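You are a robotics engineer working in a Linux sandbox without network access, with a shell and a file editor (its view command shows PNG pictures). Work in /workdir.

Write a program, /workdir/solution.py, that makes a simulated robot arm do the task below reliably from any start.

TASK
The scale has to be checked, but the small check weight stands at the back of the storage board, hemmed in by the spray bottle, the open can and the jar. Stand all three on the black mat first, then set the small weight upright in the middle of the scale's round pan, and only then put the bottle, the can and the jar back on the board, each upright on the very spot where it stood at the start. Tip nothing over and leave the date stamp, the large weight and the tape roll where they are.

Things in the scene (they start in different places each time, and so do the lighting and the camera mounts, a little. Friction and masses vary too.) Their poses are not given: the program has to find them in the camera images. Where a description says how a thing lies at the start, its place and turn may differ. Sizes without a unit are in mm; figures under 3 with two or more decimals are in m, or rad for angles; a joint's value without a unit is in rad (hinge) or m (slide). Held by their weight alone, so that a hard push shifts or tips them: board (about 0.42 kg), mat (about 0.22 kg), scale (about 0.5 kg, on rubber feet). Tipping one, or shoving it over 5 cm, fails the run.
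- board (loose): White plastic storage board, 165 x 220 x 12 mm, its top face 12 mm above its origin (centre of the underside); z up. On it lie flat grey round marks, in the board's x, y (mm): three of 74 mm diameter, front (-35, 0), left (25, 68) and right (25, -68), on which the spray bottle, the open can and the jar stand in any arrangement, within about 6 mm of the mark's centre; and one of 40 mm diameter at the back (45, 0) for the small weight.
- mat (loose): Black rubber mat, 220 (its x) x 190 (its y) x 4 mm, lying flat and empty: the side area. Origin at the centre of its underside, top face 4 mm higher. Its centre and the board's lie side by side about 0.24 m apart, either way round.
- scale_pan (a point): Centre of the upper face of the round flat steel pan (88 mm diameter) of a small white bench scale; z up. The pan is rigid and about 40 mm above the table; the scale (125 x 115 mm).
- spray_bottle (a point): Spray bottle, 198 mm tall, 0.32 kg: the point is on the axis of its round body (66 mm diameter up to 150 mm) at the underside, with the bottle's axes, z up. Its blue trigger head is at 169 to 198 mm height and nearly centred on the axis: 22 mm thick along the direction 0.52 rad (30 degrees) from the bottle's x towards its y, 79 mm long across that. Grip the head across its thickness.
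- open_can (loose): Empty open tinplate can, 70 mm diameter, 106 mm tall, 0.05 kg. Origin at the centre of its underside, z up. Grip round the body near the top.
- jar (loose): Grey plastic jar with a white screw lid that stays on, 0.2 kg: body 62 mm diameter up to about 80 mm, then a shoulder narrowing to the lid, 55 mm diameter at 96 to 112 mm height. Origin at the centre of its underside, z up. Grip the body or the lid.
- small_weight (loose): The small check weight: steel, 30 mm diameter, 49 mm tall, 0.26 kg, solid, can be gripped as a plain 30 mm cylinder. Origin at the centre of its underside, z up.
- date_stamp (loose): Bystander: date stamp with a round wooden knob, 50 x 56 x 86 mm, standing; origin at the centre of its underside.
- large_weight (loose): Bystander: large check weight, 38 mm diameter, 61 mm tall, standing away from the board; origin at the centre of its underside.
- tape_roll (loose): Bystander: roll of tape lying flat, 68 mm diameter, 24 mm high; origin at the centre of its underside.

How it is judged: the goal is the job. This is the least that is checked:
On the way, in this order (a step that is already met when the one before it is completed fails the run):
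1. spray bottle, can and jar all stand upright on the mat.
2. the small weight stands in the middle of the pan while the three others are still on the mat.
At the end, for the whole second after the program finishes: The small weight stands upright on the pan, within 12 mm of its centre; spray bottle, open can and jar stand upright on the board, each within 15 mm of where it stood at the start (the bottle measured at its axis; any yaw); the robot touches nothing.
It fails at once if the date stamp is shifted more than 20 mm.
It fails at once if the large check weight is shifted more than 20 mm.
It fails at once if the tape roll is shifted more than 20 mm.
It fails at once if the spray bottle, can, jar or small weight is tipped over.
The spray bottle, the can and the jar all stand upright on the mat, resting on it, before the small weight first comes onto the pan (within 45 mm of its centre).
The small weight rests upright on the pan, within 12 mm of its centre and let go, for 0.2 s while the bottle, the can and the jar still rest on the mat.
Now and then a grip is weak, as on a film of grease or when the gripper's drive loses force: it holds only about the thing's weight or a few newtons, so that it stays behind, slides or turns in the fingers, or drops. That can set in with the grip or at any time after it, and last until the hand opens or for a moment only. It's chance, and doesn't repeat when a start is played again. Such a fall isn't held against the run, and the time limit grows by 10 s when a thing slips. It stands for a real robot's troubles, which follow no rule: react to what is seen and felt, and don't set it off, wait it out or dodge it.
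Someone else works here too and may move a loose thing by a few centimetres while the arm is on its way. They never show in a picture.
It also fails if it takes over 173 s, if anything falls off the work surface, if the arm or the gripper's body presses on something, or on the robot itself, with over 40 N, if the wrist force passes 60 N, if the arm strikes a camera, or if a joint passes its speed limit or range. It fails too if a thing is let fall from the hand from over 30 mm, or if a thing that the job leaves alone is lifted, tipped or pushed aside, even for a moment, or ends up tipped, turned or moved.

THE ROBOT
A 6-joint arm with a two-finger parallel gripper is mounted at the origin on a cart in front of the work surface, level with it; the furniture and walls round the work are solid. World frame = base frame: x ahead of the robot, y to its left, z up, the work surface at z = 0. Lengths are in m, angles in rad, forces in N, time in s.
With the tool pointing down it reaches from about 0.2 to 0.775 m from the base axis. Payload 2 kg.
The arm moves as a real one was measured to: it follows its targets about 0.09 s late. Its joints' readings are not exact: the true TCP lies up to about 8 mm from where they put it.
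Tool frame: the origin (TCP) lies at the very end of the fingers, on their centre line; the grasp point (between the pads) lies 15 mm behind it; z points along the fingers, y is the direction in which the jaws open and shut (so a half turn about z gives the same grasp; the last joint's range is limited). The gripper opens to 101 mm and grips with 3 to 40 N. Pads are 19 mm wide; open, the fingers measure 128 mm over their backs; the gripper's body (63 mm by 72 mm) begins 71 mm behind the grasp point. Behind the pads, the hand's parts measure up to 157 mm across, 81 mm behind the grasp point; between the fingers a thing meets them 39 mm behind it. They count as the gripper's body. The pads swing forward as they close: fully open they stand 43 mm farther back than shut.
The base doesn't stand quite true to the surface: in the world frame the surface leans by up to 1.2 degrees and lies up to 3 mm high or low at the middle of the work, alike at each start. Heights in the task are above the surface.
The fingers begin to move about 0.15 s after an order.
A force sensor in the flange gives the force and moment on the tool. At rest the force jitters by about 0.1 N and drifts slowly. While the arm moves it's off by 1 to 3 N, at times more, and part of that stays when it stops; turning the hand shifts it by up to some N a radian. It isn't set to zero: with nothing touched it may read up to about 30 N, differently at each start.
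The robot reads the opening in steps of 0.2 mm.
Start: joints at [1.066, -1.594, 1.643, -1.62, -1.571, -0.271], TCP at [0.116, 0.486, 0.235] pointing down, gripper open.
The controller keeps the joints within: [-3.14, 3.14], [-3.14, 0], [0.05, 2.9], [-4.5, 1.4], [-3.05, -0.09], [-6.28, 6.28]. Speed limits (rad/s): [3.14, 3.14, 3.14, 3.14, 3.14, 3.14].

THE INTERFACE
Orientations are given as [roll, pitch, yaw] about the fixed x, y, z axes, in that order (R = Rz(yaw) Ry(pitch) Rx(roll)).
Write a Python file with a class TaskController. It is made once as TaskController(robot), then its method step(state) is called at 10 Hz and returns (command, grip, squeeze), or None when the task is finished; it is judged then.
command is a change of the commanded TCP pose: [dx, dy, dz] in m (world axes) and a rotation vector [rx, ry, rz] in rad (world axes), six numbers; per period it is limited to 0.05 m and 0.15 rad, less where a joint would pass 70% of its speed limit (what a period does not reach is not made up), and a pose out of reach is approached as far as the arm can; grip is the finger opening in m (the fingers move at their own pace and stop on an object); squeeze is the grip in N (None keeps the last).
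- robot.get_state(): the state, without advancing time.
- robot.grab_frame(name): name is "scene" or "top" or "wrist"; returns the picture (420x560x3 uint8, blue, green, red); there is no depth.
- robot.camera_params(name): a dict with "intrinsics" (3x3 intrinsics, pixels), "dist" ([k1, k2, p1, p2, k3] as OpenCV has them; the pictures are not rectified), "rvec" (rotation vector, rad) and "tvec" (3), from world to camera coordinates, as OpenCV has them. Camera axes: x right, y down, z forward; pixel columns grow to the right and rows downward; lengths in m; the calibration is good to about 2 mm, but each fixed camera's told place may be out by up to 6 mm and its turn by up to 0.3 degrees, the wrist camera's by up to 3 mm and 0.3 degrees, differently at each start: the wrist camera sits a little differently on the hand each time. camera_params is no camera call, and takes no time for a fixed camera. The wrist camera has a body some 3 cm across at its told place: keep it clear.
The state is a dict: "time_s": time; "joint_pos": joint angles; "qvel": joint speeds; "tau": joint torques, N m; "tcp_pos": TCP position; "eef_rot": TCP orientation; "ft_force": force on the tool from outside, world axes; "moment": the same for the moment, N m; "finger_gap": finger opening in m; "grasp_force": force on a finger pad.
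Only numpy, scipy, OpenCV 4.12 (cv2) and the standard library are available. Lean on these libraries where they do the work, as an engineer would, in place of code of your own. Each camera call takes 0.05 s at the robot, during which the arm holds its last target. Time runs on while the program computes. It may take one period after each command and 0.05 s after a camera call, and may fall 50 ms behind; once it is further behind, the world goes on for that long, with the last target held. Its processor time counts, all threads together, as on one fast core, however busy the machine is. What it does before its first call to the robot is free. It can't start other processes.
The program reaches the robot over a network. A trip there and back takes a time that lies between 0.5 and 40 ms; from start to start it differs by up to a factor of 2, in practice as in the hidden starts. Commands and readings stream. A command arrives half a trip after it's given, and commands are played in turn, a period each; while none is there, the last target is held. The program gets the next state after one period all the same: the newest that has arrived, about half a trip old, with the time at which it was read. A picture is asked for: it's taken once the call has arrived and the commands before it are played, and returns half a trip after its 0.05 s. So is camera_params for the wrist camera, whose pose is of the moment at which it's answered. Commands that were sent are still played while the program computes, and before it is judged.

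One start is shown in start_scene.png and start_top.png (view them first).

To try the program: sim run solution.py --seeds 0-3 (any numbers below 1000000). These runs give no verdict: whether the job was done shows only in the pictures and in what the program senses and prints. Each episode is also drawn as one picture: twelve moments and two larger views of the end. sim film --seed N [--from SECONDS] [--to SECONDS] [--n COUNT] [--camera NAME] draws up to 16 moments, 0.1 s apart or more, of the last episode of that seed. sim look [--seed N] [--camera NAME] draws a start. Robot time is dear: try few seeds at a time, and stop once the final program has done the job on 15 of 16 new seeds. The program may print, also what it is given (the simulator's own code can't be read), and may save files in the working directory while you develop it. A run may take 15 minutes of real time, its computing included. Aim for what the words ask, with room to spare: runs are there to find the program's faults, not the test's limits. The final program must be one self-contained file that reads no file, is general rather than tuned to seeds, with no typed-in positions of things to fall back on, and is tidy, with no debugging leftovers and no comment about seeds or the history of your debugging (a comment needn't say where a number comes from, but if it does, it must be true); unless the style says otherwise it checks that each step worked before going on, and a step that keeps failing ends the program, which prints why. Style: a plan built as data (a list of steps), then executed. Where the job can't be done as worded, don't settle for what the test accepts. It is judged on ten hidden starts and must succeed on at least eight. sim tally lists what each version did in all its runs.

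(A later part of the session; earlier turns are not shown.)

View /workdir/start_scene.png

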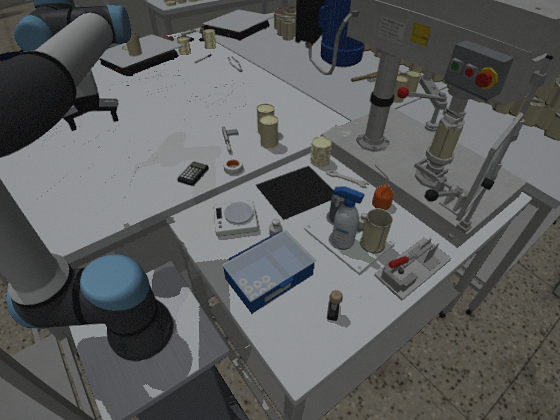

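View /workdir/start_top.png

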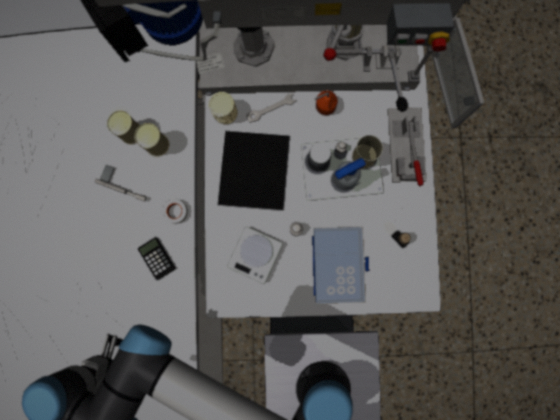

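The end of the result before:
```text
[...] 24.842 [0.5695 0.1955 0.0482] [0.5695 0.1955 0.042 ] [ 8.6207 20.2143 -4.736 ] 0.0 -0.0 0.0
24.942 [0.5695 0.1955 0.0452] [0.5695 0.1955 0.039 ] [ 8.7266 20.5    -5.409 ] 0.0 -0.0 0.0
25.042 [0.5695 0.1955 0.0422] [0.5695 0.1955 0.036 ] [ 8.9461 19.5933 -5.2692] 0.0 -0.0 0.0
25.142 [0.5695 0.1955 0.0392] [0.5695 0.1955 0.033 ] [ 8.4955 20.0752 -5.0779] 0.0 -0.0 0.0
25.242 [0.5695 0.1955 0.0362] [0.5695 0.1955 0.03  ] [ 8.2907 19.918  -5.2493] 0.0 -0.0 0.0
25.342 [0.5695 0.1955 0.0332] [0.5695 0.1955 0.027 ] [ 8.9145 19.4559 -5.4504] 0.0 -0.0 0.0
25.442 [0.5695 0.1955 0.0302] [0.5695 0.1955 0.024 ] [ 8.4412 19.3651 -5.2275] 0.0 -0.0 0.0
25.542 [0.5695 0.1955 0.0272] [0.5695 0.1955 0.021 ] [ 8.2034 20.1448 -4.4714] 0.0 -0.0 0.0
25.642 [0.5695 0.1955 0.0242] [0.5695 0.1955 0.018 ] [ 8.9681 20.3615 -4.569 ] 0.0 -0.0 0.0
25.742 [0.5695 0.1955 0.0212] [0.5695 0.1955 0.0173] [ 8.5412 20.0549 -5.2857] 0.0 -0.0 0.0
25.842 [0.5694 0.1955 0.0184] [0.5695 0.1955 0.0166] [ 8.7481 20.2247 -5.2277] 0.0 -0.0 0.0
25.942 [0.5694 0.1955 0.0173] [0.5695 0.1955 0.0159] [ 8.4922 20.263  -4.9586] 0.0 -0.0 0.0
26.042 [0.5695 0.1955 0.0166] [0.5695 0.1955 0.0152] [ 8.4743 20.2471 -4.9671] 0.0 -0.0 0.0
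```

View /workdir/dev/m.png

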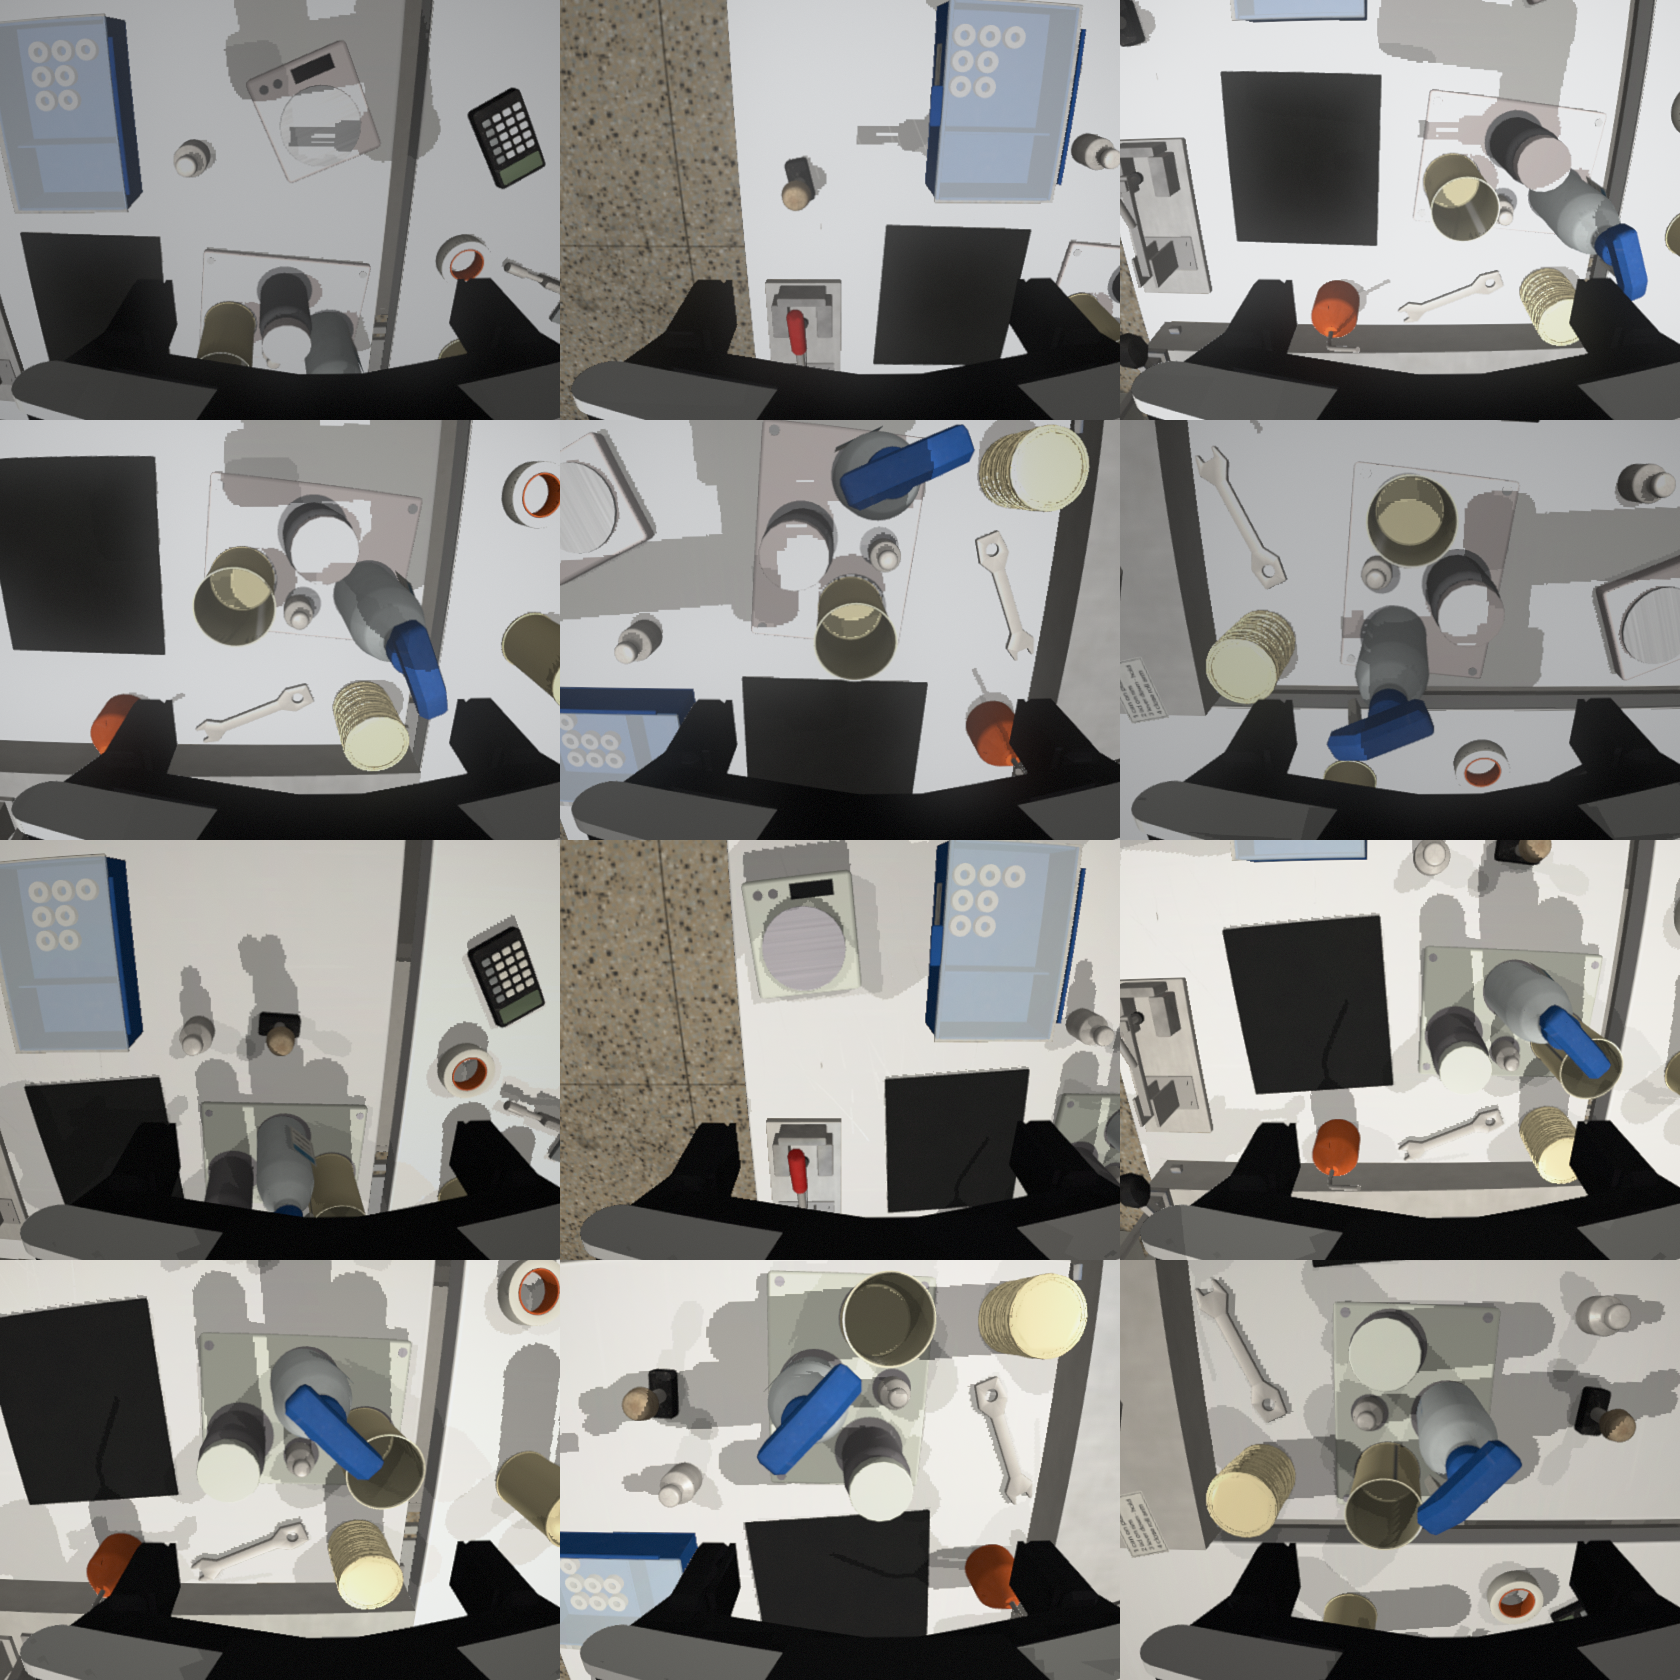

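```bash
cd /workdir; python3 -c "
import pickle,cv2,numpy as np
D=[{x['tag']:x['im'] for x in pickle.load(open(f'dev/sv{k}.pkl','rb'))[0] if x['name']=='wrist'} for k in range(3)]
def c(im,u,v,h,S=400): return cv2.resize(cv2.getRectSubPix(im,(2*h,2*h),(u,v)),(S,S),interpolation=cv2.INTER_CUBIC)
M=[np.max([d[f'v{i}'] for i in range(6)],0) for d in D]
g=lambda im:(255*(im/255.)**.5).astype('uint8')
r1=[g(c(M[k],u,310,40)) for k in (0,1) for u in (165,480)]
r2=[c(D[0]['v1'],470,255,25),c(D[0]['mat'],115,93,30),c(D[1]['v3'],302,188,30),c(D[2]['v0'],197,195,30)]
r3=[c(D[0]['v1'],245,138,75),c(D[1]['v0'],315,110,75),g(c(D[0]['v1'],420,285,55)),g(c(D[1]['v3'],322,120,55))]
r4=[g(c(D[0]['v4'],272,85,80)),g(c(D[0]['v3'],385,160,80)),g(c(D[1]['v5'],265,265,85)),g(c(D[0]['v3'],200,140,60))]
cv2.imwrite('dev/m.png',np.vstack([np.hstack(r) for r in (r1,r2,r3,r4)]))
"
for s in $(seq 100 169); do sim look --seed $s --camera top >/dev/null; mv pics/look_$s.png dev/top_$s.png; done
python3 -c "
import cv2,numpy as np
ims=[cv2.imread(f'dev/top_{s}.png')[95:295,190:440] for s in range(100,170)]
ims=[cv2.resize(np.clip(i*(190/np.median(i)),0,255).astype('uint8'),None,fx=1,fy=1) for i in ims]
cv2.imwrite('dev/m2.png',np.vstack([np.hstack(ims[i:i+7]) for i in range(0,70,7)]))"
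```

View /workdir/dev/m.png

View /workdir/dev/m2.png

```text
mv: cannot stat 'pics/look_100.png': No such file or directory
mv: cannot stat 'pics/look_101.png': No such file or directory
mv: cannot stat 'pics/look_102.png': No such file or directory
mv: cannot stat 'pics/look_103.png': No such file or directory
mv: cannot stat 'pics/look_104.png': No such file or directory
mv: cannot stat 'pics/look_105.png': No such file or directory
mv: cannot stat 'pics/look_106.png': No such file or directory
mv: cannot stat 'pics/look_107.png': No such file or directory
mv: cannot stat 'pics/look_108.png': No such file or directory
mv: cannot stat 'pics/look_109.png': No such file or directory
mv: cannot stat 'pics/look_110.png': No such file or directory
mv: cannot stat 'pics/look_111.png': No such file or directory
mv: cannot stat 'pics/look_112.png': No such file or directory
mv: cannot stat 'pics/look_113.png': No such file or directory
mv: cannot stat 'pics/look_114.png': No such file or directory
mv: cannot stat 'pics/look_115.png': No such file or directory
mv: cannot stat 'pics/look_116.png': No such file or directory
mv: cannot stat 'pics/look_117.png': No such file or directory
mv: cannot stat 'pics/look_118.png': No such file or directory
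mv: cannot stat 'pics/look_119.png': No such file or directory
mv: cannot stat 'pics/look_120.png': No such file or directory
mv: cannot stat 'pics/look_121.png': No such file or directory
mv: cannot stat 'pics/look_122.png': No such file or directory
mv: cannot stat 'pics/look_123.png': No such file or directory
mv: cannot stat 'pics/look_124.png': No such file or directory
mv: cannot stat 'pics/look_125.png': No such file or directory
mv: cannot stat 'pics/look_126.png': No such file or directory
mv: cannot stat 'pics/look_127.png': No such file or directory
mv: cannot stat 'pics/look_128.png': No such file or directory
mv: cannot stat 'pics/look_129.png': No such file or directory
mv: cannot stat 'pics/look_130.png': No such file or directory
mv: cannot stat 'pics/look_131.png': No such file or directory
mv: cannot stat 'pics/look_132.png': No such file or directory
mv: cannot stat 'pics/look_133.png': No such file or directory
mv: cannot stat 'pics/look_134.png': No such file or directory
mv: cannot stat 'pics/look_135.png': No such file or directory
mv: cannot stat 'pics/look_136.png': No such file or directory
mv: cannot stat 'pics/look_137.png': No such file or directory
mv: cannot stat 'pics/look_138.png': No such file or directory
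mv: cannot stat 'pics/look_139.png': No such file or directory
mv: cannot stat 'pics/look_140.png': No such file or directory
mv: cannot stat 'pics/look_141.png': No such file or directory
mv: cannot stat 'pics/look_142.png': No such file or directory
mv: cannot stat 'pics/look_143.png': No such file or directory
mv: cannot stat 'pics/look_144.png': No such file or directory
mv: cannot stat 'pics/look_145.png': No such file or directory
mv: cannot stat 'pics/look_146.png': No such file or directory
mv: cannot stat 'pics/look_147.png': No such file or directory
mv: cannot stat 'pics/look_148.png': No such file or directory
mv: cannot stat 'pics/look_149.png': No such file or directory
mv: cannot stat 'pics/look_150.png': No such file or directory
mv: cannot stat 'pics/look_151.png': No such file or directory
mv: cannot stat 'pics/look_152.png': No such file or directory
mv: cannot stat 'pics/look_153.png': No such file or directory
mv: cannot stat 'pics/look_154.png': No such file or directory
mv: cannot stat 'pics/look_155.png': No such file or directory
mv: cannot stat 'pics/look_156.png': No such file or directory
mv: cannot stat 'pics/look_157.png': No such file or directory
mv: cannot stat 'pics/look_158.png': No such file or directory
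mv: cannot stat 'pics/look_159.png': No such file or directory
mv: cannot stat 'pics/look_160.png': No such file or directory
mv: cannot stat 'pics/look_161.png': No such file or directory
mv: cannot stat 'pics/look_162.png': No such file or directory
mv: cannot stat 'pics/look_163.png': No such file or directory
mv: cannot stat 'pics/look_164.png': No such file or directory
mv: cannot stat 'pics/look_165.png': No such file or directory
mv: cannot stat 'pics/look_166.png': No such file or directory
mv: cannot stat 'pics/look_167.png': No such file or directory
mv: cannot stat 'pics/look_168.png': No such file or directory
mv: cannot stat 'pics/look_169.png': No such file or directory
[ WARN:0@0.006] global loadsave.cpp:275 findDecoder imread_('dev/top_100.png'): can't open/read file: check file path/integrity
Traceback (most recent call last):
  File "<string>", line 3, in <module>
    ims=[cv2.imread(f'dev/top_{s}.png')[95:295,190:440] for s in range(100,170)]
         ~~~~~~~~~~~~~~~~~~~~~~~~~~~~~~^^^^^^^^^^^^^^^^
TypeError: 'NoneType' object is not subscriptable
```

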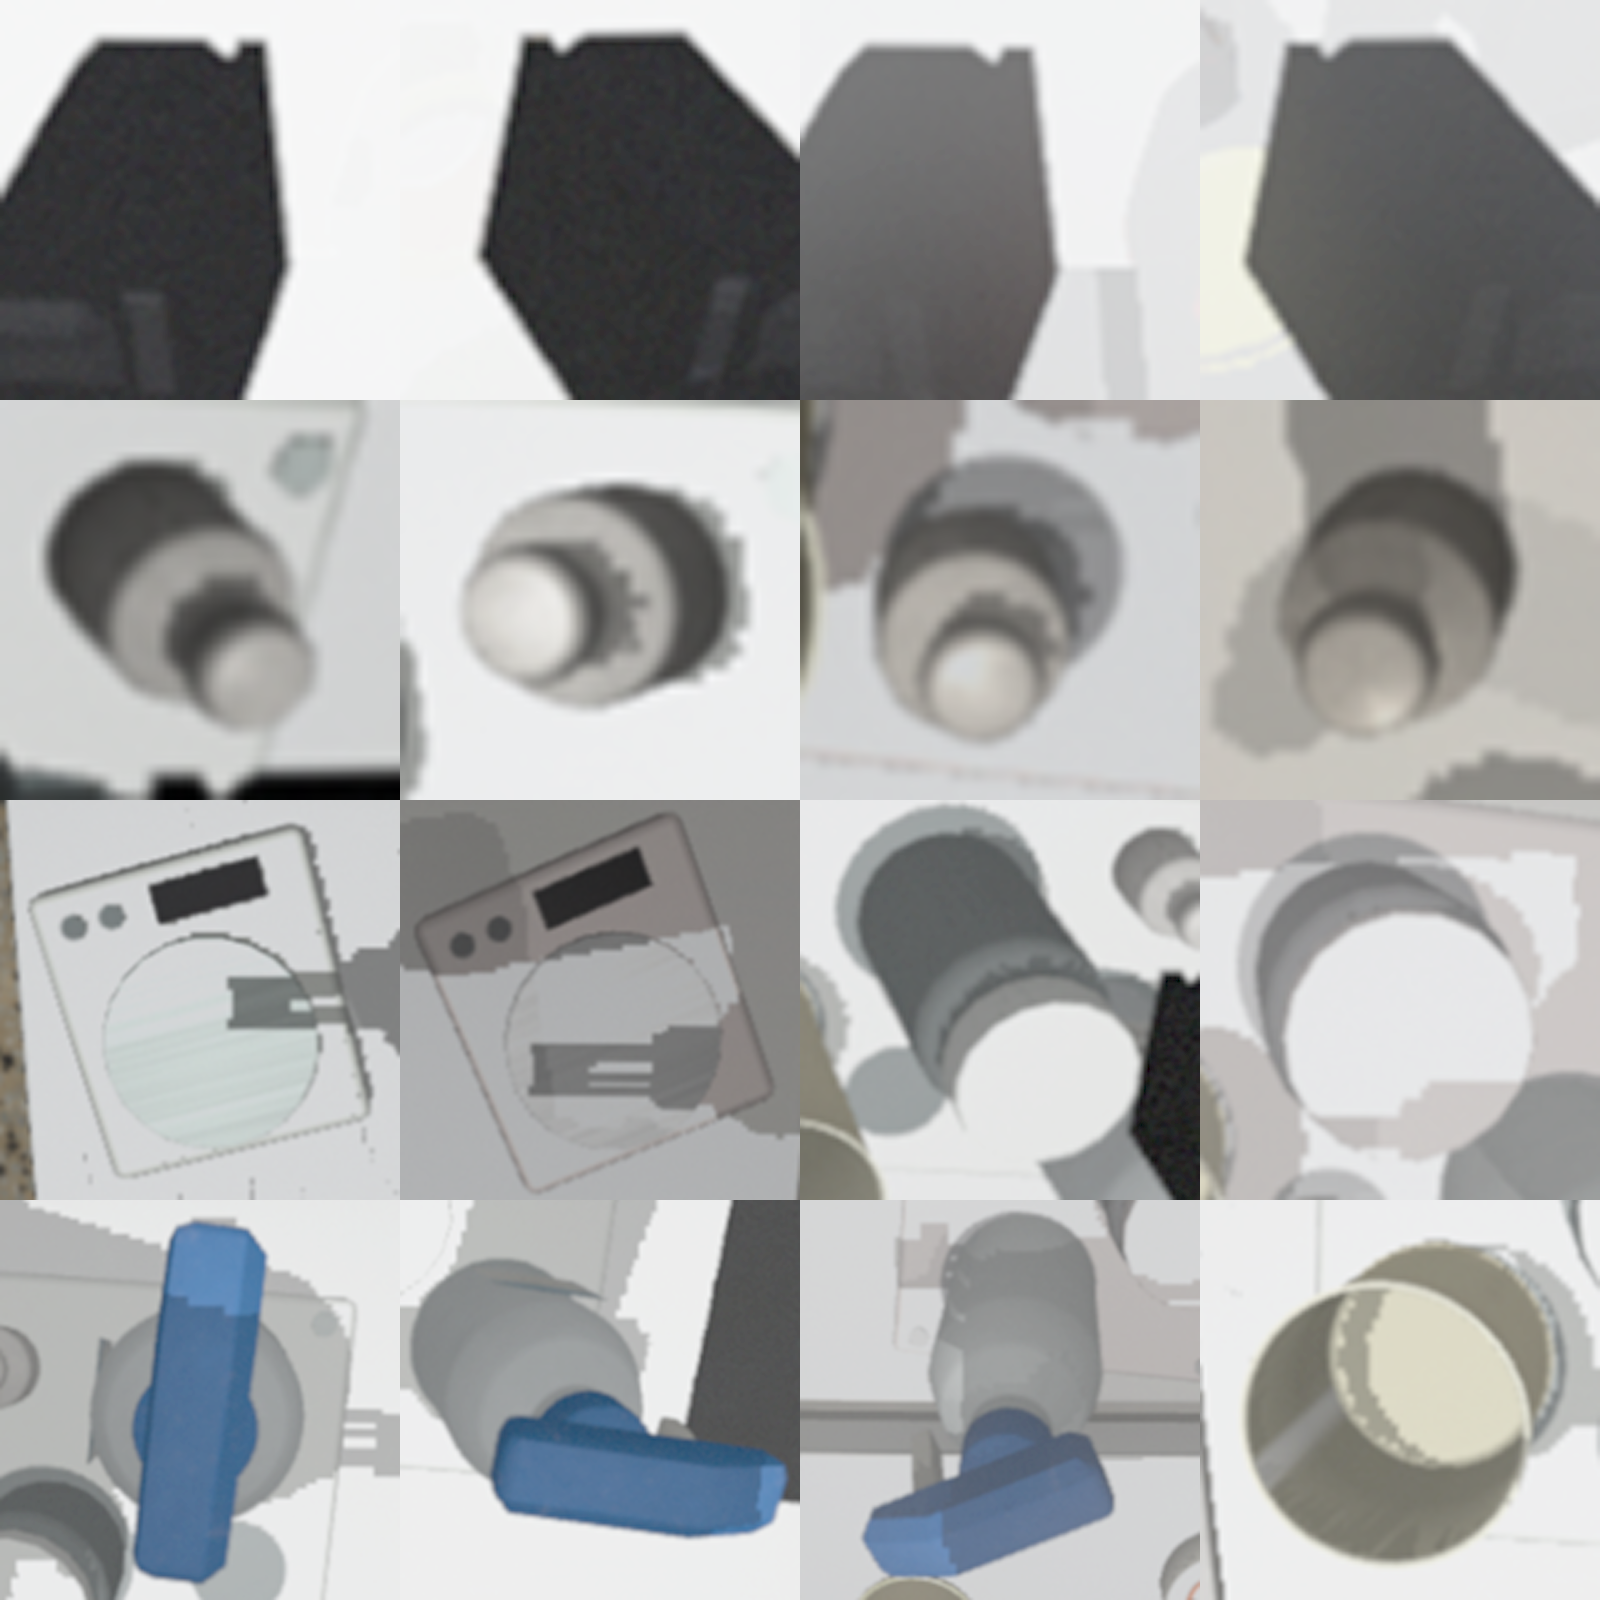

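```text
The path /workdir/dev/m2.png does not exist. Please provide a valid path.
```

```bash
cd /workdir; sim look --seed 100 --camera top; sim tally
```

```text
picture: /workdir/pics/look_115.png
version 1, dev/probe0.py: 1 runs, on seeds 0; peak wrist force 0 N, highest fall 0 mm, largest shift of a thing to be left alone 2 mm
version 2, dev/probe1.py: 3 runs, on seeds 12,15,25; peak wrist force 16 N, highest fall 0 mm, largest shift of a thing to be left alone 2 mm
The program as it stands hasn't run.
```

```bash
cd /workdir; for i in $(seq 45 114); do mv pics/look_$i.png dev/top_$((i+55)).png; done
python3 -c "
import cv2,numpy as np
ims=[cv2.imread(f'dev/top_{s}.png')[95:295,190:440] for s in range(100,170)]
ims=[np.clip(i*(190/np.median(i)),0,255).astype('uint8') for i in ims]
for s,i in enumerate(ims): cv2.putText(i,str(s+100),(2,195),0,.5,(0,0,255))
cv2.imwrite('dev/m2.png',np.vstack([np.hstack(ims[i:i+7]) for i in range(0,70,7)]))"
```

View /workdir/dev/m2.png

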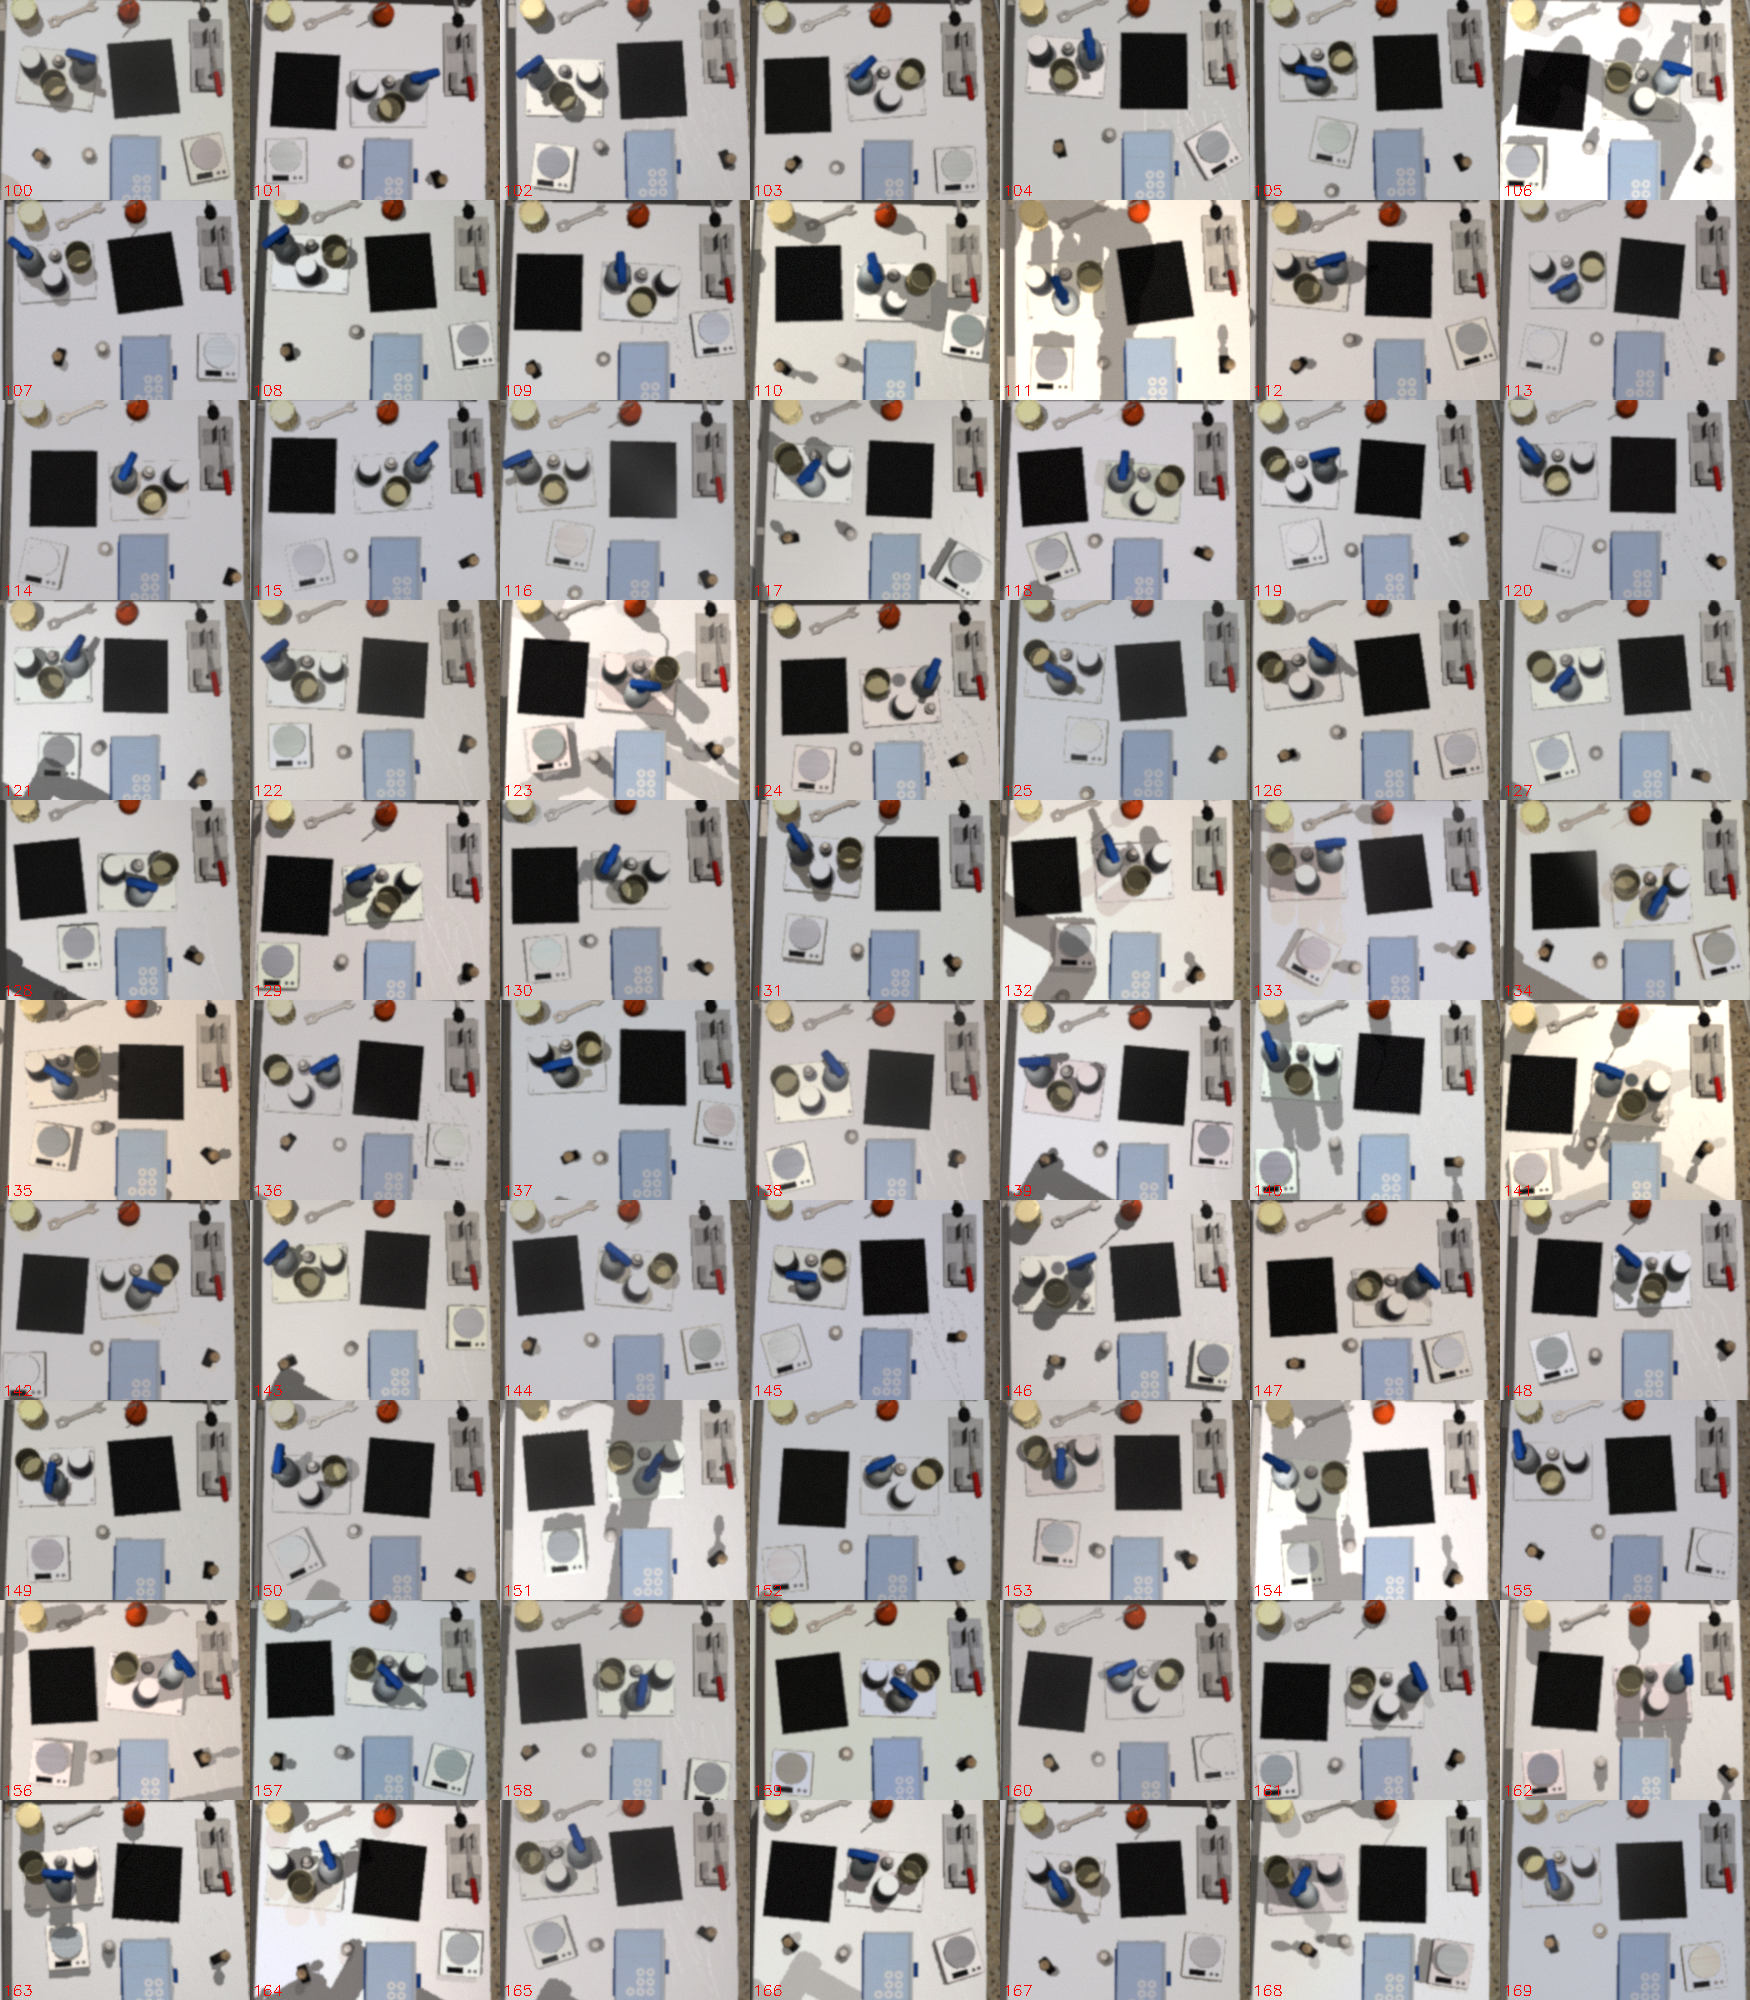

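```bash
cd /workdir; cat > dev/meas.py <<'E'
import pickle,cv2,numpy as np
from scipy.optimize import least_squares
from scipy.spatial.transform import Rotation as Rot
np.set_printoptions(precision=1,suppress=True,linewidth=150)
def load(k):
    V={}
    for x in pickle.load(open(f'dev/sv{k}.pkl','rb'))[0]:
        c=x['cam'];R=cv2.Rodrigues(c['rvec'])[0]
        V[x['tag'] if x['name']=='wrist' else x['name']+x['tag']]=dict(im=x['im'],K=c['intrinsics'],d=c['dist'],R=R,o=-R.T@c['tvec'],T=Rot.from_euler('xyz',x['st']['eef_rot']).as_matrix(),p=x['st']['tcp_pos'])
    return V
def proj(v,P):
    return cv2.projectPoints(np.array(P,float).reshape(-1,3),cv2.Rodrigues(v['R'])[0],-v['R']@v['o'],v['K'],v['d'])[0].reshape(-1,2)
def ray(v,uv): return v['R'].T@[*cv2.undistortPoints(np.array([[uv]],float),v['K'],v['d']).ravel(),1]
def tri(obs):
    A=np.zeros((3,3));b=np.zeros(3)
    for v,uv in obs:
        d=ray(v,uv);d/=np.linalg.norm(d);M=np.eye(3)-np.outer(d,d);A+=M;b+=M@v['o']
    return np.linalg.solve(A,b)
def ortho(v,c,z,h=0.08,res=0.0004):
    g=np.arange(h,-h,-res);X,Y=np.meshgrid(c[0]+g,c[1]+g,indexing='ij')
    uv=proj(v,np.stack([X,Y,X*0+z],-1)).reshape(*X.shape,2).astype('f4')
    return cv2.remap(v['im'],uv,None,cv2.INTER_CUBIC)
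if __name__=='__main__':
    V=load(0);v=V['v0']
    z=lambda u0,X,Y:(u0-39.5+(X+.5)/5-.5,310-39.5+(Y+.5)/5-.5)
    px=np.array([z(165,265,42),z(165,289,263),z(480,123,37),z(480,79,257)])
    def f(x,hw=0.0095,zz=-.043):
        P=np.array([[hw,-.0504,zz],[-hw,-.0504,zz],[hw,.0504,zz],[-hw,.0504,zz]])-x[:3]
        return (proj(v,P@v['T'].T+v['p'])-px).ravel()
    r=least_squares(f,np.zeros(3));print(r.x*1000,r.fun)
    r=least_squares(lambda x:f(x,x[3]),[0,0,0,.0095]);print(r.x*1000,r.fun)
    for nm,o in dict(spout=[('v2',(241,347)),('v3',(360,357)),('v4',(517,97))],oil=[('v2',(216,333)),('v3',(308,336)),('v4',(497,137))],red=[('v3',(25,95)),('v1',(240,348))],ball=[('scenet0',None)]).items():
        if o[0][1]: print(nm,1000*tri([(V[t],uv) for t,uv in o]))
    o=[]
    c=tri([(V['v1'],(250,153)),(V['v4'],(100,315))]);print(c*1000)
    o+= [ortho(V['v1'],c,0.034),ortho(V['v4'],c,0.034)]
    c=np.array([.59,-.045]);o+=[cv2.resize(ortho(V[t],c,0.008,.14,.0007),(400,400)) for t in('v2','v3')]
    c=tri([(V['v3'],(400,192)),(V['v4'],(272,85)),(V['v5'],(330,285))]);print(c*1000)
    o2=[ortho(V[t],c,0.205,.06,.0003) for t in('v2','v3','v4','v5')]
    cv2.imwrite('dev/m.png',np.vstack([np.hstack([i[:400,:400] for i in o]),np.hstack([i[:400,:400] for i in o2])]))
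E
python3 dev/meas.py
```

View /workdir/dev/m.png

```text
[-1.1  0.1  3.5] [-0.  -0.5  0.2  0.7  0.1 -0.4 -0.2  0.3]
[-1.2  0.1  3.6  9.3] [-0.  -0.   0.   0.2  0.1  0.  -0.1 -0.2]
spout [773.8  14.9 145.8]
oil [803.9 -26.   75.5]
red [ 543.7 -242.2  173.9]
[ 397.1 -244.3   38.4]
[600.7  21.3 191.3]
```

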